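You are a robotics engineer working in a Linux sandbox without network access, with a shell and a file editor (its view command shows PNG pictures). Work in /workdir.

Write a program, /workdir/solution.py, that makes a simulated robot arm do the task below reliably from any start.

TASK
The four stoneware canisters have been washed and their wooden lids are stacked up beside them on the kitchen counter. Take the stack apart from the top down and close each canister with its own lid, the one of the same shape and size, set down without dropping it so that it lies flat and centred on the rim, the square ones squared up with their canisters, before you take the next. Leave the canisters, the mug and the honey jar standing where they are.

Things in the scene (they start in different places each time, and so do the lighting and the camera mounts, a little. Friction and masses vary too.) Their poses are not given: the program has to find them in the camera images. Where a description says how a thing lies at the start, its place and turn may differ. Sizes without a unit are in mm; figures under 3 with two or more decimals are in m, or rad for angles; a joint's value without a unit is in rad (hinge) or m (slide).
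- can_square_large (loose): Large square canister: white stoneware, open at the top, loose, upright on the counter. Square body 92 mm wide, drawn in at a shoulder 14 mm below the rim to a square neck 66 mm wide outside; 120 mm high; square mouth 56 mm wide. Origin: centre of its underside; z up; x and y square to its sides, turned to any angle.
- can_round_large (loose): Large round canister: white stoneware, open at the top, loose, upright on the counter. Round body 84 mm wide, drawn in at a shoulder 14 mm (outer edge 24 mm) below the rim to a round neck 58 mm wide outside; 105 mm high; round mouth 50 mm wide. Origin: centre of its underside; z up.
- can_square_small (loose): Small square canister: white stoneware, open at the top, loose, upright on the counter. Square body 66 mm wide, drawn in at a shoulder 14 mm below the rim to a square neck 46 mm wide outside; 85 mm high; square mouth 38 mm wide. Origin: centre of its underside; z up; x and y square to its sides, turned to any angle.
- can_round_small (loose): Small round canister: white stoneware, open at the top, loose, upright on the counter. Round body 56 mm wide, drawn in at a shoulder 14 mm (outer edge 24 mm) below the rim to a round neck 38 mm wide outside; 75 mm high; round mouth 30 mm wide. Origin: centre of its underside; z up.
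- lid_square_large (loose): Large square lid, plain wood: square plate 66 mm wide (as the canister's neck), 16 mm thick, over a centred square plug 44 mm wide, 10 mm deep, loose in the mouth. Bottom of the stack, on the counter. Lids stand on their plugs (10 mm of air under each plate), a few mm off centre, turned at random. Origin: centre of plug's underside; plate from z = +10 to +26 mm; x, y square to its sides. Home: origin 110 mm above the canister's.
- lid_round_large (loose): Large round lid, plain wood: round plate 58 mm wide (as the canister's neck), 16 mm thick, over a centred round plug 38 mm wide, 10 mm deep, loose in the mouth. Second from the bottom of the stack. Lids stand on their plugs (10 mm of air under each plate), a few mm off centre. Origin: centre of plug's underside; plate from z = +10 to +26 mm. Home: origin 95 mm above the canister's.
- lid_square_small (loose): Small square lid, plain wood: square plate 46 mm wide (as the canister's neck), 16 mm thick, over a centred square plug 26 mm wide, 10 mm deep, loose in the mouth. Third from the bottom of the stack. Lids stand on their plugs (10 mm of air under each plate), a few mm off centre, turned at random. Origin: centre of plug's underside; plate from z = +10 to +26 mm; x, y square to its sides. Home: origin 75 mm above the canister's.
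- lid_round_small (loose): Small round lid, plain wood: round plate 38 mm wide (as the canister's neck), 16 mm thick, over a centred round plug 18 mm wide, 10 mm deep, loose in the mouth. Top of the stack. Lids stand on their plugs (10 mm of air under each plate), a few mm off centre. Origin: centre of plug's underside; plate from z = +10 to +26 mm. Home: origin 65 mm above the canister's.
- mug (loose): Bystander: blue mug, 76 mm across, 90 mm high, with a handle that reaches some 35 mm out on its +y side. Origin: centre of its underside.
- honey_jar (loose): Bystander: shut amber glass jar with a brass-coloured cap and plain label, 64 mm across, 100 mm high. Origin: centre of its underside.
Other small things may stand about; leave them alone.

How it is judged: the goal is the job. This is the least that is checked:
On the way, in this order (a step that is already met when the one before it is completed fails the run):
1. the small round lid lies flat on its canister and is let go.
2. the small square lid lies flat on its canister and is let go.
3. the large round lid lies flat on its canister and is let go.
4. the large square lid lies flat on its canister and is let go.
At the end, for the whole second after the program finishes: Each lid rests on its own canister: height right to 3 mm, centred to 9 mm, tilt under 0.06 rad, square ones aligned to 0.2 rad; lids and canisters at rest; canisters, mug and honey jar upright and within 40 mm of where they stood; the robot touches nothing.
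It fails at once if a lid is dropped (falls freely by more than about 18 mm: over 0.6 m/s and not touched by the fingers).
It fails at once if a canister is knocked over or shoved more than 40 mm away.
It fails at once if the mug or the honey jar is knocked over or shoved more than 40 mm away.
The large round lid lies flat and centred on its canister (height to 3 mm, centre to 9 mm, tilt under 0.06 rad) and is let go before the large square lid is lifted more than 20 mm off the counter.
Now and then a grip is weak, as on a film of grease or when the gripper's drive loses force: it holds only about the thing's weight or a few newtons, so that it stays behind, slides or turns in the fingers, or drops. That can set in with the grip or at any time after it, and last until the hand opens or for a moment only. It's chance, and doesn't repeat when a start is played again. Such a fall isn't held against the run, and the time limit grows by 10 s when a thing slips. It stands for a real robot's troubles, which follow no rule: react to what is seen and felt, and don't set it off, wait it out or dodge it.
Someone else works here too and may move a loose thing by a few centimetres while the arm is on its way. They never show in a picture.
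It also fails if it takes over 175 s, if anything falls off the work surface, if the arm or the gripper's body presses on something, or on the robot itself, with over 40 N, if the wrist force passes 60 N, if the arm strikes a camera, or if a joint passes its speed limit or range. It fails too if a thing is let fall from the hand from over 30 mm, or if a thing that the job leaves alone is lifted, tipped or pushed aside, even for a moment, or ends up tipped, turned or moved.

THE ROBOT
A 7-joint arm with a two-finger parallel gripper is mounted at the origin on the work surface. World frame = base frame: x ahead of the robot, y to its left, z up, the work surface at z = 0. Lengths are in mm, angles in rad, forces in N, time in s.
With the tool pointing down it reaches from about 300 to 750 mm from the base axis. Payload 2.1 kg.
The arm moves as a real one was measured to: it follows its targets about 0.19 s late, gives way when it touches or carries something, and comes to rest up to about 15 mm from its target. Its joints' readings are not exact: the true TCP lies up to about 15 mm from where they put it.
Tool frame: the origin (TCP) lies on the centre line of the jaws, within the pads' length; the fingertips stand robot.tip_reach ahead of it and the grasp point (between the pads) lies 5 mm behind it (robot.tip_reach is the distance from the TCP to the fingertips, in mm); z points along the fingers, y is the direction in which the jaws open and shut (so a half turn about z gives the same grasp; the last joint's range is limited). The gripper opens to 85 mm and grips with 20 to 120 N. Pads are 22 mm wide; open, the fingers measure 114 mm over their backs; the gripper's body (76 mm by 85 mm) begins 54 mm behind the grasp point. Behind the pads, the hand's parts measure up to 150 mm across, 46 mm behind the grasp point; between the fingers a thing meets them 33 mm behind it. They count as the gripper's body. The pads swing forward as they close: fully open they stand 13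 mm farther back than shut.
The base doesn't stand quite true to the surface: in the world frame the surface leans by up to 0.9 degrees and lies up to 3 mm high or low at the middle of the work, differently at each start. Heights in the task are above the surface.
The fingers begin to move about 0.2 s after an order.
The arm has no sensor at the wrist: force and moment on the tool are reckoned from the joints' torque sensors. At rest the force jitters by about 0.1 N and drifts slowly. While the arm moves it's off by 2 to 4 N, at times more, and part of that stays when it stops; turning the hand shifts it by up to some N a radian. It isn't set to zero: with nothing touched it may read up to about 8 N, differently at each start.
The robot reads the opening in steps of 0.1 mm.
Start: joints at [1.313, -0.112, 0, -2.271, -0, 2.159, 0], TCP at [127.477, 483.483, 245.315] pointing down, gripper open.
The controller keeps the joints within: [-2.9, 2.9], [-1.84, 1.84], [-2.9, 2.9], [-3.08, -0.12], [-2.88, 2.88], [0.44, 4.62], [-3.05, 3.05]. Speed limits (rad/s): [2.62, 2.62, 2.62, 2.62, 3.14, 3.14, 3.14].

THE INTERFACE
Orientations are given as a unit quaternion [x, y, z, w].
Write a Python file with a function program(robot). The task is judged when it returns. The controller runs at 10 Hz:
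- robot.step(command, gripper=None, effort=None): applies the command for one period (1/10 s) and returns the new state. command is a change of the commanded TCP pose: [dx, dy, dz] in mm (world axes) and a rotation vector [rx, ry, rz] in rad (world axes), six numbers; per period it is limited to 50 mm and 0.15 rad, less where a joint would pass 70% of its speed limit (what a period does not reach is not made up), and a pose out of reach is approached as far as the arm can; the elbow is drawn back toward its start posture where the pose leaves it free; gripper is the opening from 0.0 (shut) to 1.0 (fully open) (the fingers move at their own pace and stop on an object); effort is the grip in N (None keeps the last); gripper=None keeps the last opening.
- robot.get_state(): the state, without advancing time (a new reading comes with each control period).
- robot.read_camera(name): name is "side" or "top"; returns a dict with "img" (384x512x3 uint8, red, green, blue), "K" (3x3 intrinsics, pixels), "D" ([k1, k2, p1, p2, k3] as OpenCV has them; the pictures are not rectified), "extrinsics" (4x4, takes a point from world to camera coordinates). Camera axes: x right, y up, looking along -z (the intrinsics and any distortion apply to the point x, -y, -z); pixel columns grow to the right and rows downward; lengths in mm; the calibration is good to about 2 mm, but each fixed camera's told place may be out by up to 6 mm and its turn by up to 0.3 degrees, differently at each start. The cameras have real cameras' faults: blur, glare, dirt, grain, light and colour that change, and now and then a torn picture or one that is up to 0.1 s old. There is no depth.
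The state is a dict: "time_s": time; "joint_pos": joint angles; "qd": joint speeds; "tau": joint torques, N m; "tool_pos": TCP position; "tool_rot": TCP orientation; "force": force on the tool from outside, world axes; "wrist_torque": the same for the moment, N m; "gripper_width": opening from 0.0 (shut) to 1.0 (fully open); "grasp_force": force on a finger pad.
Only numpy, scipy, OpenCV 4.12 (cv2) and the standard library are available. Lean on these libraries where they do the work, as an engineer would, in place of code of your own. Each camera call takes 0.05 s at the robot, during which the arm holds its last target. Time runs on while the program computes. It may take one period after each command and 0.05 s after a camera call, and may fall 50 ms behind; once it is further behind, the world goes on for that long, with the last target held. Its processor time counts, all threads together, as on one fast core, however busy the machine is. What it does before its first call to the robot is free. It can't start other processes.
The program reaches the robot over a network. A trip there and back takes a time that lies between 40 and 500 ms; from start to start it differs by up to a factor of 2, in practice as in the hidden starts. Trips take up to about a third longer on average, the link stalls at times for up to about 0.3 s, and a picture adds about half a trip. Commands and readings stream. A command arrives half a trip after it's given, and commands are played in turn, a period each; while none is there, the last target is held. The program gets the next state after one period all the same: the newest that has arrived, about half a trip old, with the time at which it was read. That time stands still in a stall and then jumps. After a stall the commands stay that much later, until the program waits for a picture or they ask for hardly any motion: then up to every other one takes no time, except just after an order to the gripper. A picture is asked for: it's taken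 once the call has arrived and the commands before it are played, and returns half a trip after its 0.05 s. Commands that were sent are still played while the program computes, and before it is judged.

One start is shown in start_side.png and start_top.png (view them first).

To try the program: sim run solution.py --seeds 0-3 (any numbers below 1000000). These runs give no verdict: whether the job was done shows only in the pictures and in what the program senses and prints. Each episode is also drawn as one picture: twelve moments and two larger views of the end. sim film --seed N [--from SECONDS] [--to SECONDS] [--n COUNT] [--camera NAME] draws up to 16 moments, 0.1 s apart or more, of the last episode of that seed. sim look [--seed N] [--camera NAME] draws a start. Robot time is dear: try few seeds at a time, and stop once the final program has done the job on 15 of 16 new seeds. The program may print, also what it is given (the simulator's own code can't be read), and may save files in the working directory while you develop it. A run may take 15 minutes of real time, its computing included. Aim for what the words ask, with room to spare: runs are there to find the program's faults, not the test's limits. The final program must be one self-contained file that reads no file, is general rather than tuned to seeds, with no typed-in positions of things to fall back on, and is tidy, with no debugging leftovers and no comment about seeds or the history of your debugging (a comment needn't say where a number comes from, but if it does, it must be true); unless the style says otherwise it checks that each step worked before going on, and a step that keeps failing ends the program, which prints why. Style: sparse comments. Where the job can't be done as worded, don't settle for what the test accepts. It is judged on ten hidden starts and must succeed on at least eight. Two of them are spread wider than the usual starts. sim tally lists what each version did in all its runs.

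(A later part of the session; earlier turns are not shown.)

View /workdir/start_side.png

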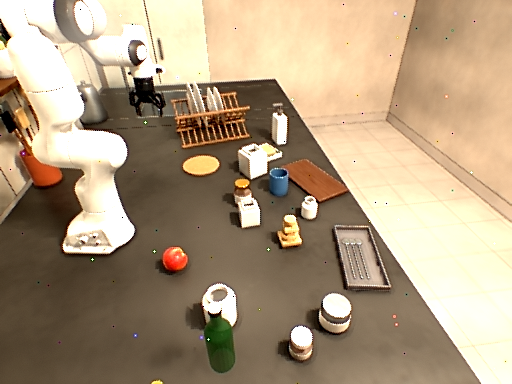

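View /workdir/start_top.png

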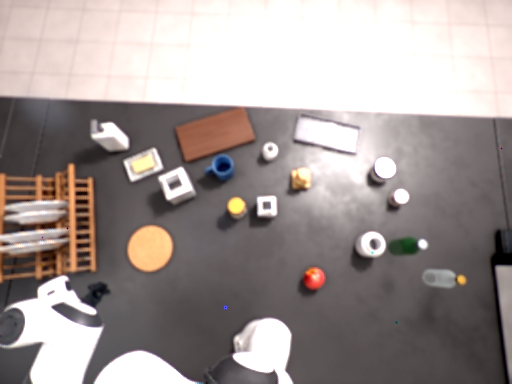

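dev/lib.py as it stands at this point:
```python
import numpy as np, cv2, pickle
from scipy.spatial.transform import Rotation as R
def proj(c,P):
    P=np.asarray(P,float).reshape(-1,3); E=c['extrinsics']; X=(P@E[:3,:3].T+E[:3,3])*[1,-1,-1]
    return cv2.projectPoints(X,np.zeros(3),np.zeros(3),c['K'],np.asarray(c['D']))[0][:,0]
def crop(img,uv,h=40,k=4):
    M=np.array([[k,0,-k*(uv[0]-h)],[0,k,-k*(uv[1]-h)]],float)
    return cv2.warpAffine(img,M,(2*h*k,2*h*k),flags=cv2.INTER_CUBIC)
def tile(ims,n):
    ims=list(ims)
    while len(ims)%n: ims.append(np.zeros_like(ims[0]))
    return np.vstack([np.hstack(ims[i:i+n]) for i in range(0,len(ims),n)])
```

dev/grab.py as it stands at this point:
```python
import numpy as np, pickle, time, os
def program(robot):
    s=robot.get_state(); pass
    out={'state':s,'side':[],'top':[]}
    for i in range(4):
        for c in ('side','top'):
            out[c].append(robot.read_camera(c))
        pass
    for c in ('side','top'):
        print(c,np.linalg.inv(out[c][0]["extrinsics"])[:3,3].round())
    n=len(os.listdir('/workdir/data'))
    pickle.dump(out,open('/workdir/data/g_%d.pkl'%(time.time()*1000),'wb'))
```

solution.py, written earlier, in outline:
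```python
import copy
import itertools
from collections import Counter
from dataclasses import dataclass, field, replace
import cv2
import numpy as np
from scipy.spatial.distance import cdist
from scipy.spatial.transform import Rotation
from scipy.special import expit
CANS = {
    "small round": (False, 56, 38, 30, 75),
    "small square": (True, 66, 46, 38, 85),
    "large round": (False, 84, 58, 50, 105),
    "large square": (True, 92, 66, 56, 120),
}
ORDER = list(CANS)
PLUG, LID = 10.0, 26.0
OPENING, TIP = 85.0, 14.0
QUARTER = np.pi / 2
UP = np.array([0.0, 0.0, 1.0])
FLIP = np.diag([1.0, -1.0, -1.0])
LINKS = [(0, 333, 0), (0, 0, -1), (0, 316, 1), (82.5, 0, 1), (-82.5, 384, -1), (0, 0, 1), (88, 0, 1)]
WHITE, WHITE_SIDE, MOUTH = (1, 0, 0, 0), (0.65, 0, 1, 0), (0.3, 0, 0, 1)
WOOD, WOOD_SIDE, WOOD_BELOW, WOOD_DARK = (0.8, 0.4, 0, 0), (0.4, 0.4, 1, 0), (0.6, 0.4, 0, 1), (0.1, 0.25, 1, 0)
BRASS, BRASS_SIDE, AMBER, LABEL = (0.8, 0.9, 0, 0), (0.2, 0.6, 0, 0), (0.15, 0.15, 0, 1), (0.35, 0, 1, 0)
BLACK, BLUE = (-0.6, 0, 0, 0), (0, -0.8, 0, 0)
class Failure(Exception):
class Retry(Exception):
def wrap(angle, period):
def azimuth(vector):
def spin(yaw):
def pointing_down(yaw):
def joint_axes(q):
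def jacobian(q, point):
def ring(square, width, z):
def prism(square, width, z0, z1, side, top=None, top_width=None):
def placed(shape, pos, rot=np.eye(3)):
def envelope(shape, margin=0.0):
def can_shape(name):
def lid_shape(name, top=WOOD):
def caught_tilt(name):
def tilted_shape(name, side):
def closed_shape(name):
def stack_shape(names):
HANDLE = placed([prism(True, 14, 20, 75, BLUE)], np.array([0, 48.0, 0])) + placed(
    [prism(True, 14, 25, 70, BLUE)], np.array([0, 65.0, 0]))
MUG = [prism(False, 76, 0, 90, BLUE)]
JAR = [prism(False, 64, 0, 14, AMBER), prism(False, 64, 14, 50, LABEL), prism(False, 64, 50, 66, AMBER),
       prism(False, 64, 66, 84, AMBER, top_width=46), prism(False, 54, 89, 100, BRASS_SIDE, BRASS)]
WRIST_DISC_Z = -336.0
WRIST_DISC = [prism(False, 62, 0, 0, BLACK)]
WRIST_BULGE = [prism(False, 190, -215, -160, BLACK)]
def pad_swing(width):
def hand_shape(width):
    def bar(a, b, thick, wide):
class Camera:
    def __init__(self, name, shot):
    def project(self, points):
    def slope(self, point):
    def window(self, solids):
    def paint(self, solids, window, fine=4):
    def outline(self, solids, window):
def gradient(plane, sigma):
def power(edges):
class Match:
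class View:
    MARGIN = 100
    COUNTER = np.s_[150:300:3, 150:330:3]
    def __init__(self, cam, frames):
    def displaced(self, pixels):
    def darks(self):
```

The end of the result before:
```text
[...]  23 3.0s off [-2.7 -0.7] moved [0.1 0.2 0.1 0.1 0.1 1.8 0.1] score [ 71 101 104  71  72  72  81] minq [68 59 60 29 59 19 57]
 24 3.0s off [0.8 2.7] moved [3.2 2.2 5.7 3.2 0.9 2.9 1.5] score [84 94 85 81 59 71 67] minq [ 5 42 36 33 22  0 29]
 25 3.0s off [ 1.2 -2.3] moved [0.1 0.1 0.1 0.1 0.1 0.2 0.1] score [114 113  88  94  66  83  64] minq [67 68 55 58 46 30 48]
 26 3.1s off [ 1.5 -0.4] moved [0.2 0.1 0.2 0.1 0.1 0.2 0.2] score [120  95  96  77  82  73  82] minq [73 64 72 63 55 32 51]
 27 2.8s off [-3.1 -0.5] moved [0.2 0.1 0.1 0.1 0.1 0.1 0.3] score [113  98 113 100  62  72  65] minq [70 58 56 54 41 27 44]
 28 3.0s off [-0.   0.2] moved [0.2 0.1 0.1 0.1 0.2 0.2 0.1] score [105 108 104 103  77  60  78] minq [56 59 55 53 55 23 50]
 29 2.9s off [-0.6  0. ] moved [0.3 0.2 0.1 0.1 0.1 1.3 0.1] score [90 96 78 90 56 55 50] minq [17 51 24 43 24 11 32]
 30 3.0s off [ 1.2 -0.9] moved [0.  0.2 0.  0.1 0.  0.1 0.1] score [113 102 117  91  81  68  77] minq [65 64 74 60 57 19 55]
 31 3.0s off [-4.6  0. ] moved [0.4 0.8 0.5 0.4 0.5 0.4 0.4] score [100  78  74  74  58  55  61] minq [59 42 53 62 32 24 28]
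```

```bash
cd /workdir && cat > dev/t18.py <<'E'
import sys; sys.path.insert(0,'dev');sys.path.insert(0,'.')
from lib import *; import solution as S, sol_v23 as O
np.set_printoptions(precision=1,suppress=True,linewidth=200)
d=pickle.load(open(f'data/s{sys.argv[1]}.pkl','rb'));ims=[]
for M in(O,S):
    views=[M.View(M.Camera(c,d[c][0]),[x['img'] for x in d[c][:3]]) for c in('side','top')];sc=M.Scene(views)
    for n,t in sc.things.items(): print(n,sc.point(t)[0],[(m.shift,round(m.quality,2)) for m in[sc.look(v,t,r) for v in views for r in(2,6)]])
    r=[]
    for v in views:
        im=cv2.resize(np.mean([x['img'] for x in d[v.cam.name]],0)[...,::-1].astype(np.uint8),None,fx=4,fy=4,interpolation=cv2.INTER_CUBIC)
        for th in sc.things.values():
            for a,b,_,_ in sc.solids(v.cam,th): cv2.polylines(im,[(((v.cam.project(b)+.5)*4-.5)*16).astype(np.int32)],True,(0,200,0),1,shift=4)
        u=(v.cam.project(np.array([550,0,50.]))[0]*4).astype(int);r.append(im[u[1]-320:u[1]+380,u[0]-480:u[0]+480])
    ims.append(np.hstack(r));print()
cv2.imwrite('dev/a.png',np.vstack(ims))
E
python3 dev/t18.py 24
```

View /workdir/dev/a.png

```text
small round [ 475.8 -132.6   -1.4] [(array([-2.3, -0. ]), 0.03), (array([-6.3, -2. ]), 0.05), (array([-0.,  0.]), 0.81), (array([-0.,  0.]), 0.81)]
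small square [601.3 116.4  -1.2] [(array([0.2, 0. ]), 0.42), (array([0.2, 0. ]), 0.42), (array([-0.,  0.]), 0.73), (array([-0.,  0.]), 0.73)]
large round [ 413.5 -329.3   -1.8] [(array([0.9, 2.6]), 0.0), (array([0.8, 2.8]), 0.35), (array([-0.,  0.]), 0.73), (array([-0.,  0.]), 0.73)]
large square [554.5 274.1  -0.6] [(array([-0.1, -0.1]), 0.33), (array([-0.1, -0.1]), 0.33), (array([-0. , -0.1]), 0.65), (array([-0. , -0.1]), 0.65)]
stack [636.5 -39.4  -1.7] [(array([-0.3,  1.3]), 0.21), (array([-0.3,  1.3]), 0.21), (array([-0.5, -0.4]), 0.71), (array([-0.5, -0.4]), 0.71)]
mug [ 644.2 -192.3   -2.2] [(array([2.6, 0.1]), 0.0), (array([5.2, 2.7]), 0.05), (array([-0. ,  0.3]), 0.35), (array([-0. ,  0.3]), 0.35)]
jar [430.9 135.5  -0.5] [(array([-0.1, -0.2]), 0.31), (array([-0.1, -0.2]), 0.31), (array([ 0.1, -0.1]), 0.75), (array([ 0.1, -0.1]), 0.75)]

small round [ 476.7 -135.1   -3.3] [(array([-2.2, -1. ]), 0.05), (array([ 1.3, -6.2]), 0.07), (array([-0., -0.]), 0.81), (array([-0., -0.]), 0.81)]
small square [601.4 114.5  -0. ] [(array([ 0.1, -0.1]), 0.42), (array([ 0.1, -0.1]), 0.42), (array([0., 0.]), 0.73), (array([0., 0.]), 0.73)]
large round [ 414.9 -333.2   -5.8] [(array([0.1, 0.2]), 0.36), (array([0.1, 0.2]), 0.36), (array([-0.1,  0. ]), 0.74), (array([-0.1,  0. ]), 0.74)]
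large square [554.4 272.    1.8] [(array([-0., -0.]), 0.34), (array([-0., -0.]), 0.34), (array([0., 0.]), 0.65), (array([0., 0.]), 0.65)]
stack [636.9 -40.2  -1.8] [(array([-0.3,  0.6]), 0.22), (array([-0.3,  0.6]), 0.22), (array([-0.2, -0.4]), 0.71), (array([-0.2, -0.4]), 0.71)]
mug [ 645.5 -194.4   -3.7] [(array([ 2.6, -0.9]), 0.0), (array([ 4.8, -0.2]), 0.05), (array([-0. ,  0.3]), 0.35), (array([-0. ,  0.3]), 0.35)]
jar [431.3 134.2  -0.1] [(array([-0.1, -0.5]), 0.31), (array([-0.1, -0.5]), 0.31), (array([ 0.3, -0. ]), 0.74), (array([ 0.3, -0. ]), 0.74)]
```

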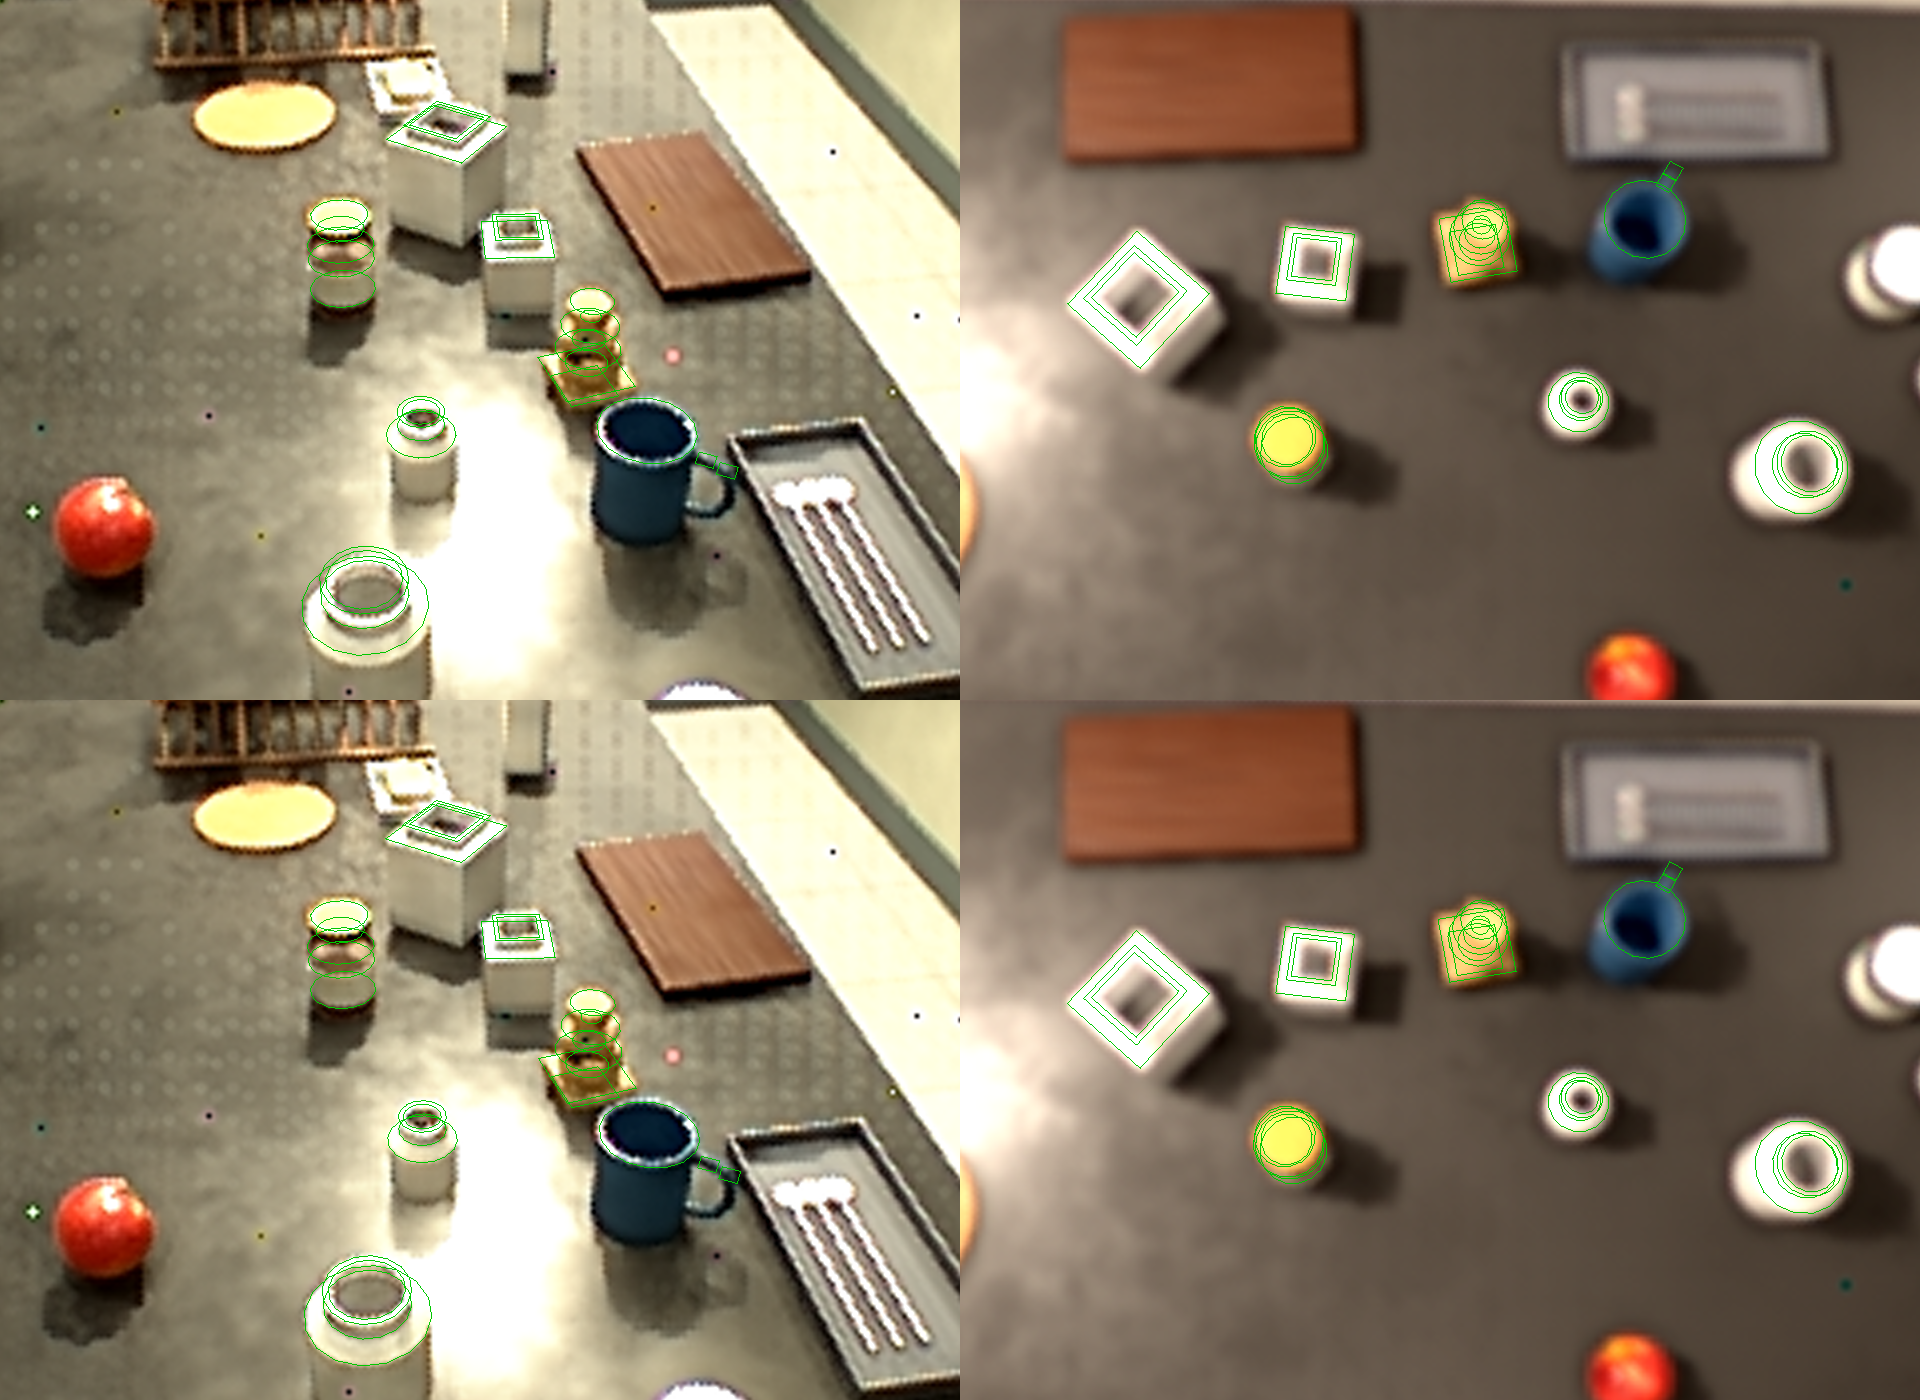

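```bash
cd /workdir && sed -i 's/range(4)/range(3)/' dev/grab.py && for s in $(seq 200 239); do sim run dev/grab.py --seeds $s >/dev/null; mv data/g_*.pkl data/s$s.pkl; done; python3 dev/t17.py $(seq 200 239)
```

View /workdir/dev/ov0.png

View /workdir/dev/ov1.png

```text
200 3.2s off [ 1.  -3.1] moved [0.2 0.1 0.1 0.1 0.4 0.2 0.1] score [ 99 101  97  79  80  73  77] minq [44 61 58 52 50 25 49]
201 3.2s off [ 1.3 -1.1] moved [0.1 0.2 0.  0.1 0.  0.1 0.1] score [86 90 77 70 61 81 67] minq [51 76 41 50 46 38 52]
202 3.1s off [-0.1 -1.4] moved [0.3 0.1 0.2 0.2 1.4 0.3 0.4] score [97 86 97 84 48 61 75] minq [37 45 43 40 23  0 44]
203 3.3s off [ 0.5 -0.4] moved [0.1 0.1 0.1 0.4 0.2 0.1 0.1] score [104  90  81  69  67  81  77] minq [54 46 52 42 43 23 55]
204 3.2s off [-1.4 -1.3] moved [0.1 0.1 0.1 0.  0.1 0.7 0.2] score [ 99  96 105  96  66  58  77] minq [67 58 59 57 40 17 50]
205 3.2s off [-0.6  0.1] moved [0.1 0.2 0.1 0.1 0.1 0.2 0.1] score [ 89 100  95  99  72  67  63] minq [24 65 60 49 42 20 45]
206 3.2s off [ 1.1 -0. ] moved [0.1 0.1 0.1 0.1 0.1 0.2 0.2] score [118  90  93  83  78  69  72] minq [70 61 62 66 51 24 58]
207 2.9s off [-0.5 -1.4] moved [0.1 0.1 0.1 0.1 0.1 0.1 0.1] score [107  94 107  84  66  55  75] minq [59 56 54 52 38 12 46]
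208 3.1s off [ 1.4 -1.9] moved [0.1 0.1 0.1 0.1 0.2 0.2 0.2] score [101  95  84  79  73  69  65] minq [66 71 57 63 56 28 58]
209 2.9s off [-0.1 -3.3] moved [0.1 0.1 0.2 0.1 0.2 0.4 0.1] score [110  93  89  85  59  57  65] minq [66 59 69 46 47 16 39]
210 3.1s off [-1.7 -3.9] moved [0.2 0.2 0.2 0.4 0.3 0.2 0.3] score [ 99 109 105 101  72  83  66] minq [65 64 67 60 44 27 52]
211 3.1s off [ 1.2 -1.8] moved [0.1 0.2 0.1 0.1 0.4 0.2 0.2] score [101  92  60  95  62  65  74] minq [60 58 54 60 37 21 54]
212 3.1s off [-0.6  0. ] moved [0.3 0.2 0.7 0.2 0.5 0.3 0.3] score [80 87 97 85 49 53 71] minq [ 0 41 38 27 25  4 38]
213 3.0s off [-0.8  1.4] moved [0.  0.1 0.1 0.1 0.4 1.2 0.1] score [111  97  83  87  61  68  58] minq [64 56 46 54 36 23 51]
214 3.2s off [-0.  -3.4] moved [0.1 0.2 0.2 0.2 0.1 0.2 0.1] score [104  91  75  80  46  60  64] minq [77 67 61 62  0 27 46]
215 3.0s off [-0.1 -2. ] moved [0.3 0.4 0.5 0.4 0.3 1.  0.9] score [100  86  87  71  60  56  45] minq [53 33 41 26 29  8 21]
216 3.2s off [-0.8  0.8] moved [0.2 0.2 0.1 0.3 0.2 0.3 5. ] score [91 97 72 84 53 65 72] minq [36 34 29 34  7  0 21]
217 3.0s off [-1.8  0.1] moved [0.3 0.2 0.3 0.3 0.2 0.1 0.3] score [117  87  98  66  53  61  64] minq [76 54 66 41 36 27 55]
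218 3.1s off [-1.7 -2.1] moved [  0.4   0.5   0.3   0.4   0.4   0.5 501.1] score [ 92  94 104  93  60  40  39] minq [44 34 39 37 30  7 28]
219 3.1s off [1.6 1.1] moved [0.1 0.1 0.  0.  0.1 0.1 0.1] score [100  85 104  94  67  62  68] minq [73 59 60 53 56 38 51]
220 3.0s off [-0.4  2.4] moved [0.3 0.3 7.8 0.3 0.7 0.4 0.5] score [ 90 106  65 101  77  76  78] minq [81 60 17 65 58 31 54]
221 3.1s off [2.  0.7] moved [0.  0.1 0.  0.  0.1 0.  0.1] score [108  96 102  83  69  69  61] minq [59 46 48 27 23 11 23]
222 3.0s off [-0.8  1.5] moved [797.7   1.7   2.1   1.8   1.8   1.1   3.7] score [ 50 104  92 105  60  63  63] minq [24 61 42 67 31 14 46]
223 3.2s off [-1.3  0.7] moved [0.2 0.1 0.1 0.1 0.5 0.3 2.2] score [98 88 81 87 65 80 69] minq [38 39 37 32 33  8 36]
224 3.0s off [-2.  -0.7] moved [0.2 0.2 0.2 0.3 0.8 0.3 0.3] score [ 68 104 105  92  53  82  57] minq [27 64 64 57 20 16 35]
225 3.0s off [-0.9  0.3] moved [0.2 0.1 0.2 0.3 0.1 0.2 0.1] score [113 109  80  88  60  81  67] minq [44 59 53 57 32 12 34]
226 2.9s off [-3.4 -2.2] moved [0.4 0.2 0.3 0.3 0.3 0.3 0.3] score [108 103  93 101  65  72  73] minq [68 68 69 59 48 25 45]
227 3.1s off [-0.5  0.3] moved [0.  0.1 0.1 0.  0.1 0.1 0. ] score [113 103  97  91  70  65  59] minq [67 56 64 55 50 20 40]
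228 3.1s off [-0.5 -0.2] moved [0.1 0.1 0.1 0.2 0.1 0.3 0. ] score [101  79  94 106  59  50  74] minq [64 38 64 63 36 26 52]
229 3.0s off [-1.  1.] moved [0.  0.1 0.1 0.1 0.3 0.2 0.1] score [113 104 102  98  64  66  76] minq [54 67 65 61 38 22 53]
230 3.1s off [-1.9  0.3] moved [0.1 0.1 0.1 0.1 0.4 0.1 0.1] score [119 107 106  80  45  91  74] minq [78 70 66 53 25 32 56]
231 3.1s off [-4.1 -0.8] moved [0.3 0.3 0.2 0.4 0.3 0.2 0.2] score [104 101 101  72  51  69  65] minq [64 63 65 48 44 19 43]
232 3.0s off [ 2.2 -0.8] moved [0.1 0.1 0.1 0.1 0.1 0.1 0.2] score [104 105  92  86  67  71  80] minq [75 73 64 62 53 24 54]
233 3.0s off [2.1 2.7] moved [0.2 0.  0.1 0.1 0.1 0.3 0.1] score [68 94 94 69 62 81 61] minq [74 56 55 38 31  8 44]
234 3.1s off [-1.3  0.6] moved [0.1 0.2 0.1 0.2 0.2 0.1 0.2] score [100  88  91 104  68  69  62] minq [65 57 50 56 41 24 56]
235 2.9s off [-2.9 -0.1] moved [0.1 0.1 0.2 0.  0.2 0.2 0.3] score [93 90 94 98 62 57 73] minq [43 30 35 40 28  5 32]
236 2.9s off [-0.5 -1. ] moved [0.1 0.1 0.1 0.  0.  0.3 0.1] score [110 101  96  84  69  76  79] minq [64 58 53 48 42  0 44]
237 2.9s off [-1.7  1.2] moved [0.2 0.4 0.1 0.2 0.2 0.2 0.1] score [93 61 92 81 60 53 58] minq [70 26 69 65 46 18 45]
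238 3.1s off [ 1.3 -0.3] moved [0.4 0.2 0.6 0.2 0.3 0.7 0.4] score [91 87 95 97 63 61 74] minq [35 27 42 30 22  1 41]
239 3.2s off [-1.2 -1.3] moved [  1.    0.6   0.5 432.4   1.1   0.6   1.6] score [75 57 56 44 59 64 52] minq [21 33 29 31 48 22 19]
```

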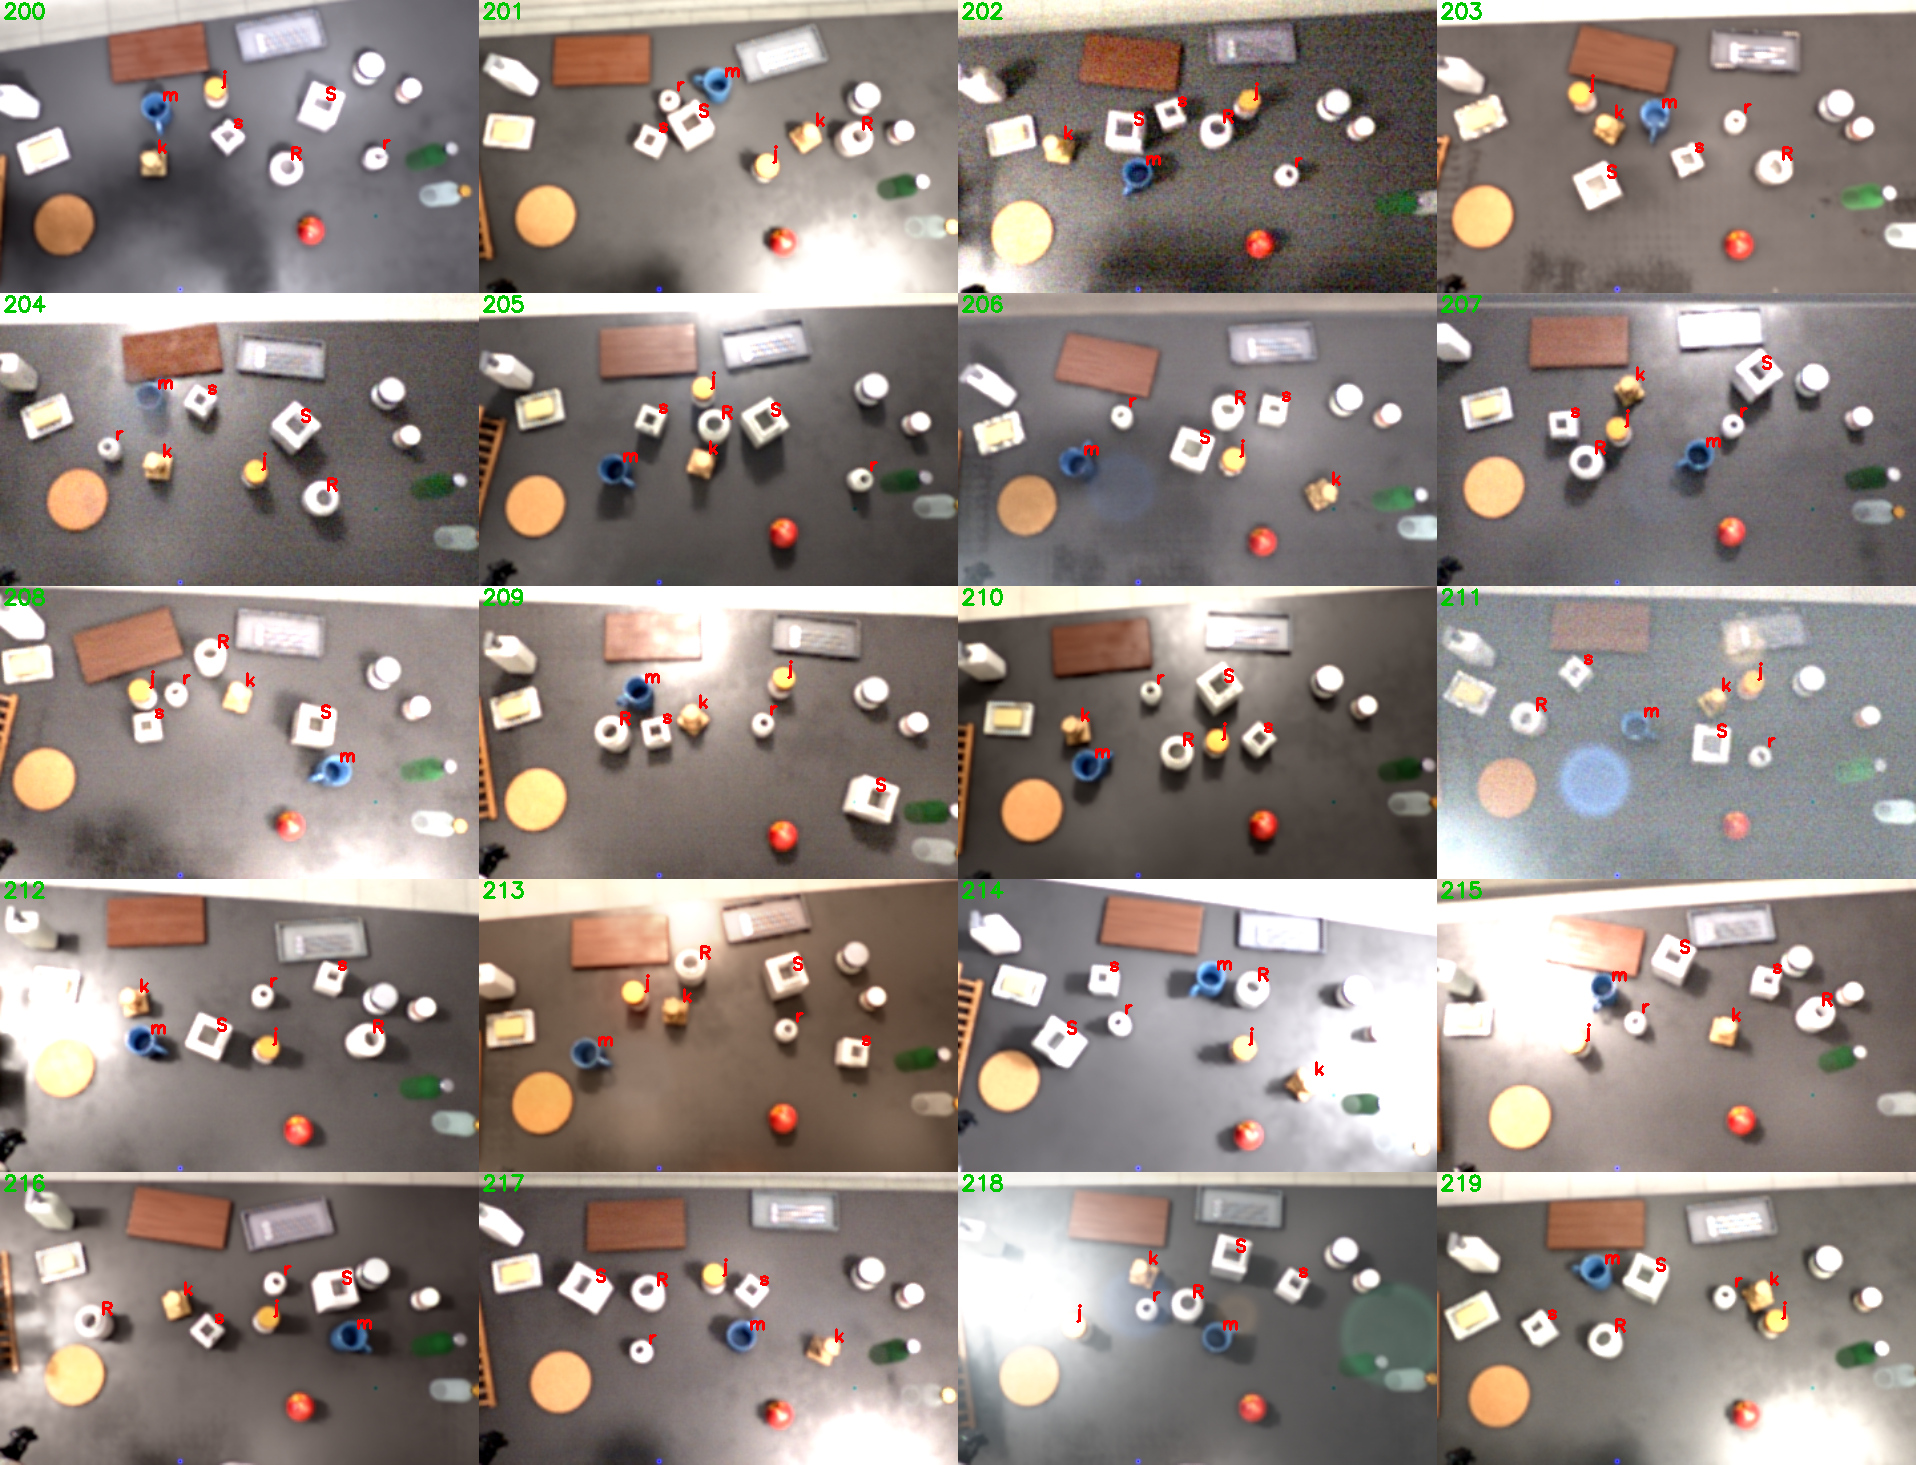

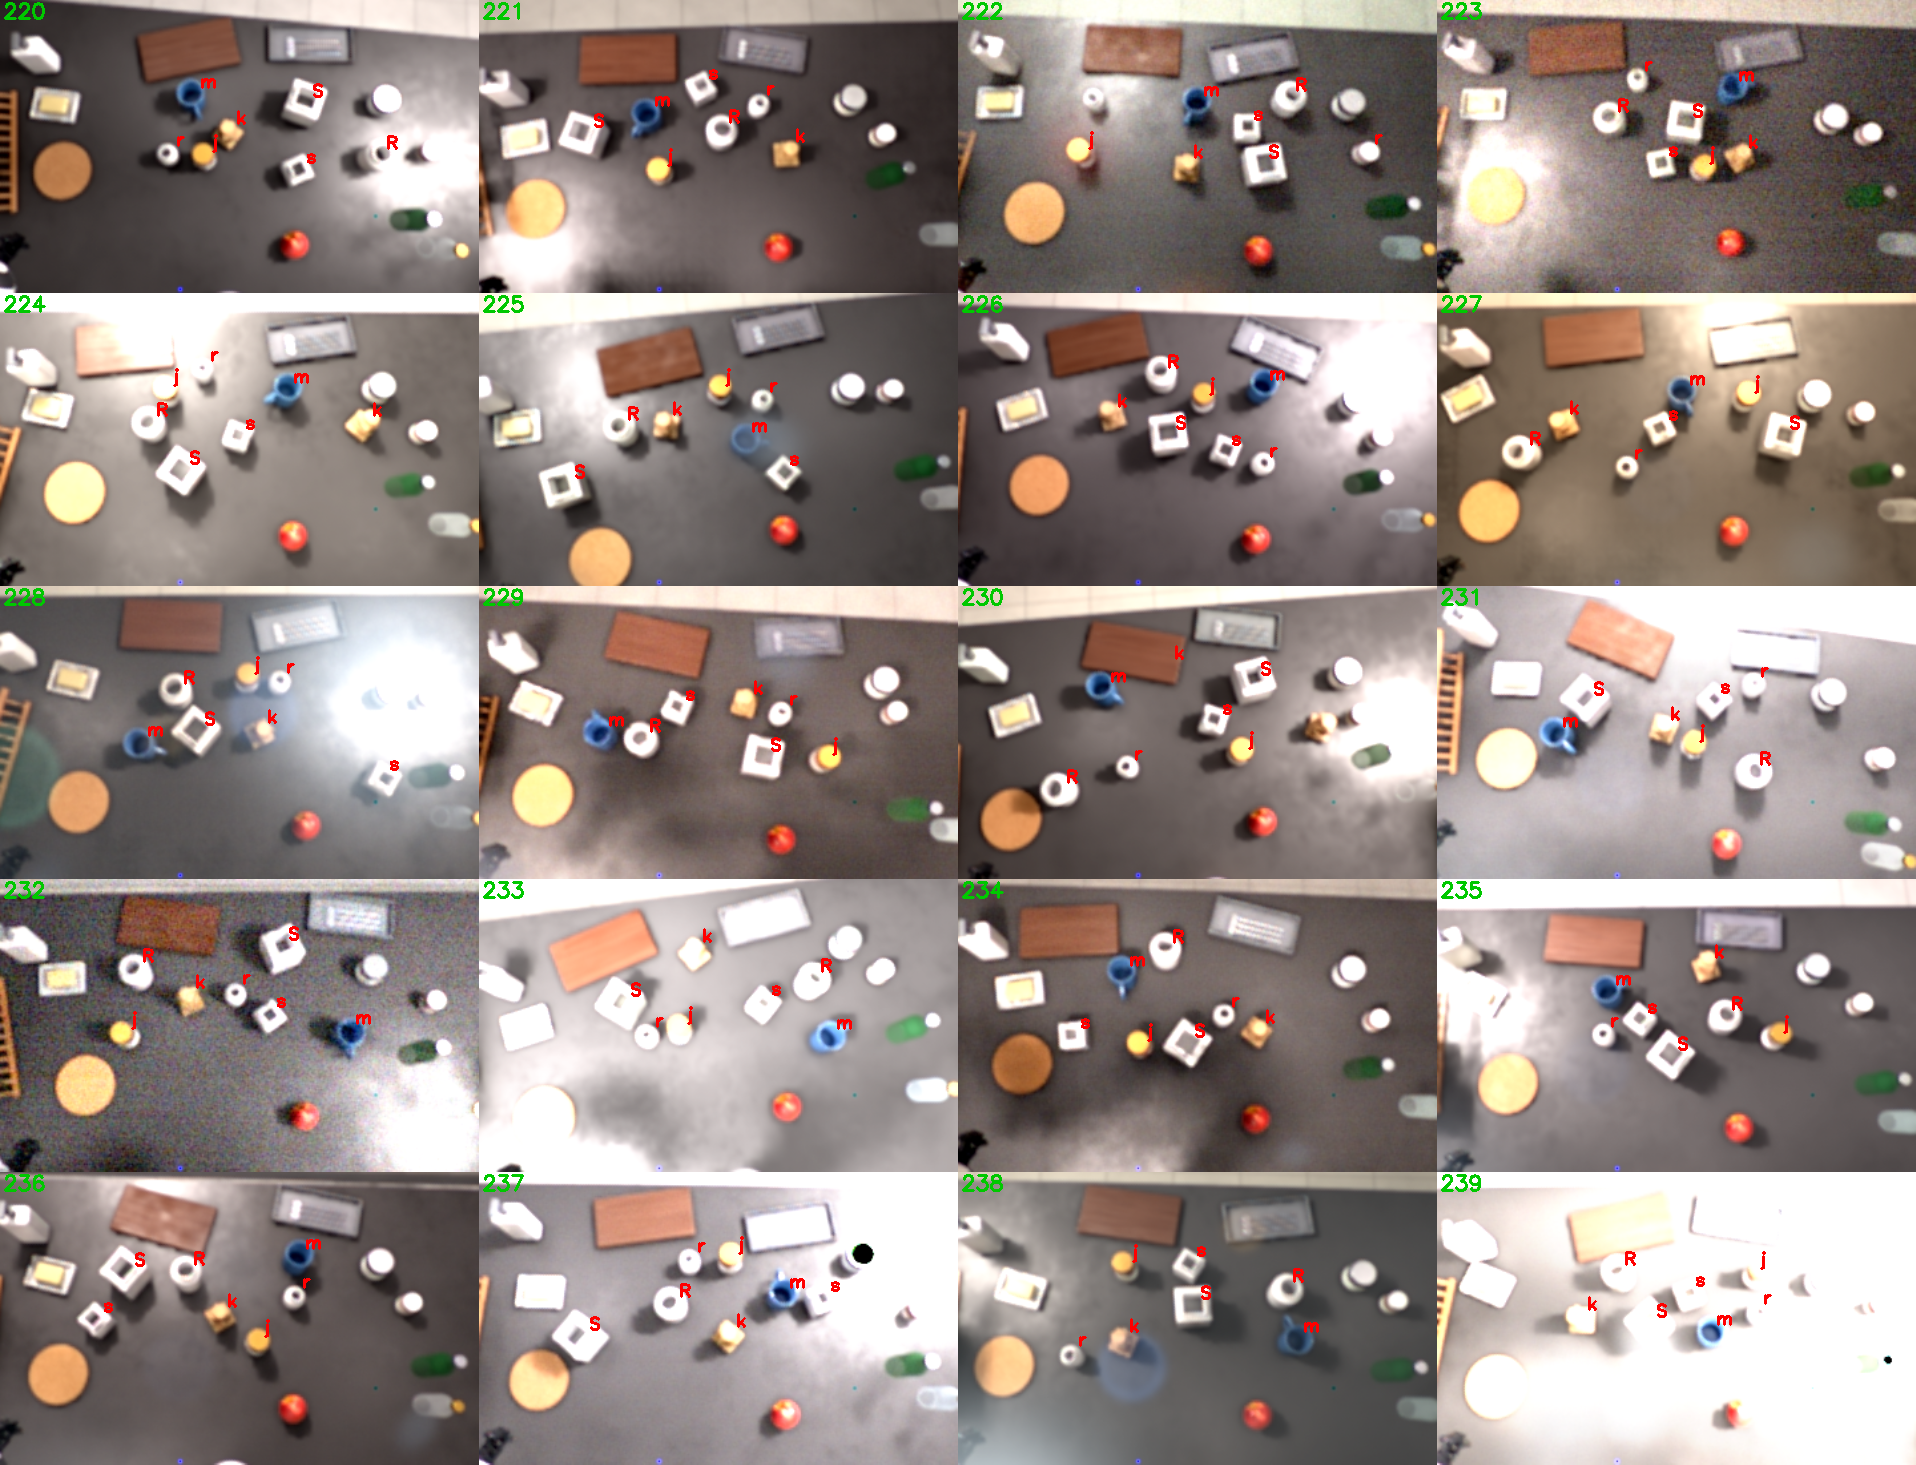

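```bash
cd /workdir && cat > dev/t19.py <<'E'
import sys,os; sys.path.insert(0,'dev');sys.path.insert(0,'.')
from lib import *; from solution import *
np.set_printoptions(precision=2,suppress=True,linewidth=200)
def shots(k):
    if os.path.exists(f'data/s{k}.pkl'):
        d=pickle.load(open(f'data/s{k}.pkl','rb'));return {c:d[c][:3] for c in('side','top')}
    P=pickle.load(open(f'data/run{k}.pkl','rb'))['pics'];return {c:[d for cc,d,s in P if cc==c][:3] for c in('side','top')}
def mk(k):
    d=shots(k);return [View(Camera(c,d[c][0]),[x['img'] for x in d[c]]) for c in('side','top')]
if __name__=='__main__':
  for k,name in (('222','small round'),('230','stack'),('214','stack'),('220','large round')):
    views=mk(k);S,off=survey(views);shape=stack_shape(ORDER) if name=='stack' else can_shape(name)
    C=search_counter(views,shape,SQUARE_YAWS if name=='stack' else [0.],7);print(k,off)
    vs=[views[0].displaced(off),views[1]]
    for s in C:
        p0=s.pos.copy();disagreement(*views,[(shape,s)])
        so=placed(shape,s.pos,spin(s.yaw));M=[v.match(so,4 if v.cam.name=='side' else 2) for v in vs]
        mouth=placed([(*shape[-1][:2],BLACK,BLACK)],s.pos,spin(s.yaw))
        print(name,p0[:2],s.pos[:2],'%.2f'%s.score,[('%.2f %d'%(m.quality,m.strength),m.shift) for m in M],'tint',np.array([v.tint(so) for v in vs]),'mouth',np.array([v.match(mouth,3 if v.cam.name=='side' else 1).quality for v in vs]))
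  r=[]
  for k,p in(('222',(640,280,40)),('230',(520,-330,40)),('214',(400,-300,40)),('220',(480,-350,40))):
    d=shots(k);r.append(np.vstack([crop(np.mean([x['img'] for x in d[c]],0)[...,::-1].astype(np.uint8),Camera(c,d[c][0]).project(np.array(p,float))[0],45,5) for c in('side','top')]))
  cv2.imwrite('dev/a.png',np.hstack(r))
E
python3 dev/t19.py
```

View /workdir/dev/a.png

```text
222 [-0.79  1.46]
small round [637. 301.] [635.13 300.14] 0.42 [('0.59 281', array([0.35, 0.09])), ('0.40 161', array([0.15, 0.07]))] tint [-0.01 -0.01] mouth [0. 0.]
small round [ 518. -495.] [ 517.31 -495.43] 0.39 [('0.25 237', array([-1.72, -3.38])), ('0.77 399', array([-0.01, -0.  ]))] tint [0.06 0.  ] mouth [0. 0.]
small round [640. 262.] [640. 262.] 0.28 [('0.58 286', array([-2.34, -4.19])), ('0.05 14', array([2.08, 1.88]))] tint [ 0.   -0.02] mouth [0. 0.]
small round [ 572. -146.] [ 570.39 -146.6 ] 0.27 [('0.22 116', array([ 2.06, -1.43])), ('0.57 218', array([-0.07, -0.02]))] tint [-0.01 -0.  ] mouth [0.37 0.8 ]
small round [485. 328.] [482.8  325.99] 0.25 [('0.21 100', array([-1.18, -0.35])), ('0.49 217', array([-0.36,  0.29]))] tint [0.1  0.15] mouth [0.27 0.  ]
small round [757. -84.] [758.43 -82.39] 0.20 [('0.14 64', array([ 1.51, -0.95])), ('0.48 161', array([ 0. , -0.1]))] tint [-0.02 -0.02] mouth [0. 0.]
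small round [ 661. -256.] [ 662.44 -269.81] 0.19 [('0.29 181', array([-4.17, -0.6 ])), ('0.38 131', array([-0.4 ,  0.19]))] tint [-0.02 -0.01] mouth [0.22 0.73]
230 [-1.88  0.34]
stack [533. -83.] [535.7 -79.4] 0.32 [('0.36 261', array([-3.85,  1.75])), ('0.62 398', array([-0.05,  0.08]))] tint [ 0.   -0.01] mouth [0.05 0.  ]
stack [ 435. -146.] [ 442.08 -149.69] 0.30 [('0.28 253', array([-3.95, -4.02])), ('0.56 295', array([-0.04,  0.07]))] tint [0.23 0.18] mouth [0. 0.]
stack [375. 394.] [375. 394.] 0.25 [('0.48 219', array([-0.62,  2.37])), ('0.00 200', array([2.6 , 1.57]))] tint [-0.04 -0.01] mouth [0. 0.]
stack [769.  30.] [767.93  30.46] 0.24 [('0.00 96', array([4.6 , 0.26])), ('0.34 131', array([0.02, 0.04]))] tint [0.42 0.27] mouth [0.1 0. ]
stack [709.  45.] [703.34  47.47] 0.24 [('0.25 103', array([ 1.57, -0.96])), ('0.35 133', array([ 0.05, -0.29]))] tint [0.42 0.26] mouth [0.05 0.  ]
stack [369. 337.] [364.3  330.35] 0.21 [('0.00 235', array([ 1.16, -4.6 ])), ('0.25 85', array([-0.13, -0.18]))] tint [-0.01 -0.  ] mouth [0. 0.]
stack [ 488. -388.] [ 487.11 -386.92] 0.21 [('0.32 437', array([-0.16,  1.77])), ('0.27 155', array([-0.05, -0.  ]))] tint [0.13 0.18] mouth [0. 0.]
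214 [-0.02 -3.35]
stack [605. 289.] [602.46 284.57] 0.38 [('0.43 223', array([0.2 , 1.91])), ('0.54 315', array([-0.1 , -0.07]))] tint [-0.01  0.  ] mouth [0. 0.]
stack [ 464. -146.] [ 463.44 -148.47] 0.27 [('0.00 219', array([-3.09, -4.6 ])), ('0.54 298', array([-0.  ,  0.01]))] tint [0.21 0.11] mouth [0.04 0.  ]
stack [ 384. -325.] [ 381.48 -318.75] 0.25 [('0.36 411', array([2.49, 2.89])), ('0.26 125', array([0.3, 0. ]))] tint [0.12 0.17] mouth [0. 0.]
stack [482. 215.] [480.12 217.67] 0.22 [('0.30 150', array([-0.43,  1.24])), ('0.47 262', array([ 0.01, -0.  ]))] tint [-0.  0.] mouth [0.22 0.  ]
stack [560. 501.] [561.21 502.47] 0.21 [('0.23 98', array([0.59, 2.53])), ('0.32 162', array([0.08, 0.02]))] tint [0.1  0.01] mouth [0.23 0.  ]
stack [369. 355.] [366.39 358.74] 0.20 [('0.21 82', array([1.22, 0.24])), ('0.37 175', array([ 0.09, -0.01]))] tint [-0.06  0.  ] mouth [0. 0.]
stack [ 649. -143.] [ 645.72 -150.02] 0.19 [('0.28 149', array([-3.17,  0.08])), ('0.36 183', array([ 0.12, -0.21]))] tint [0.01 0.  ] mouth [0.11 0.  ]
220 [-0.37  2.36]
large round [ 637. -179.] [ 633.59 -177.1 ] 0.22 [('0.22 153', array([2.12, 0.58])), ('0.44 310', array([0.03, 0.06]))] tint [-0. -0.] mouth [0.19 0.6 ]
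large round [ 435. -170.] [ 433.57 -167.42] 0.17 [('0.20 187', array([ 1.63, -1.53])), ('0.31 244', array([ 0.06, -0.06]))] tint [ 0. -0.] mouth [0.   0.54]
large round [560. 537.] [560.41 538.55] 0.15 [('0.33 211', array([ 0.44, -1.87])), ('0.24 195', array([-0.01, -0.06]))] tint [0.12 0.09] mouth [0.13 0.  ]
large round [ 500. -394.] [ 499.19 -393.81] 0.14 [('0.52 761', array([0.33, 3.14])), ('0.17 114', array([ 0.1 , -0.04]))] tint [-0.01  0.  ] mouth [0.   0.52]
large round [ 396. -456.] [ 394.04 -451.64] 0.11 [('0.00 50', array([-0.02, -4.6 ])), ('0.21 96', array([-0.14,  0.05]))] tint [-0.01 -0.01] mouth [0. 0.]
large round [330. 492.] [330.19 491.64] 0.10 [('0.21 121', array([ 3.76, -1.06])), ('0.18 97', array([ 0.11, -0.01]))] tint [0.3  0.33] mouth [0.11 0.  ]
large round [625. 152.] [624.42 150.24] 0.10 [('0.13 102', array([ 0.08, -0.39])), ('0.25 202', array([0.01, 0.09]))] tint [-0.44 -0.41] mouth [0. 0.]
```

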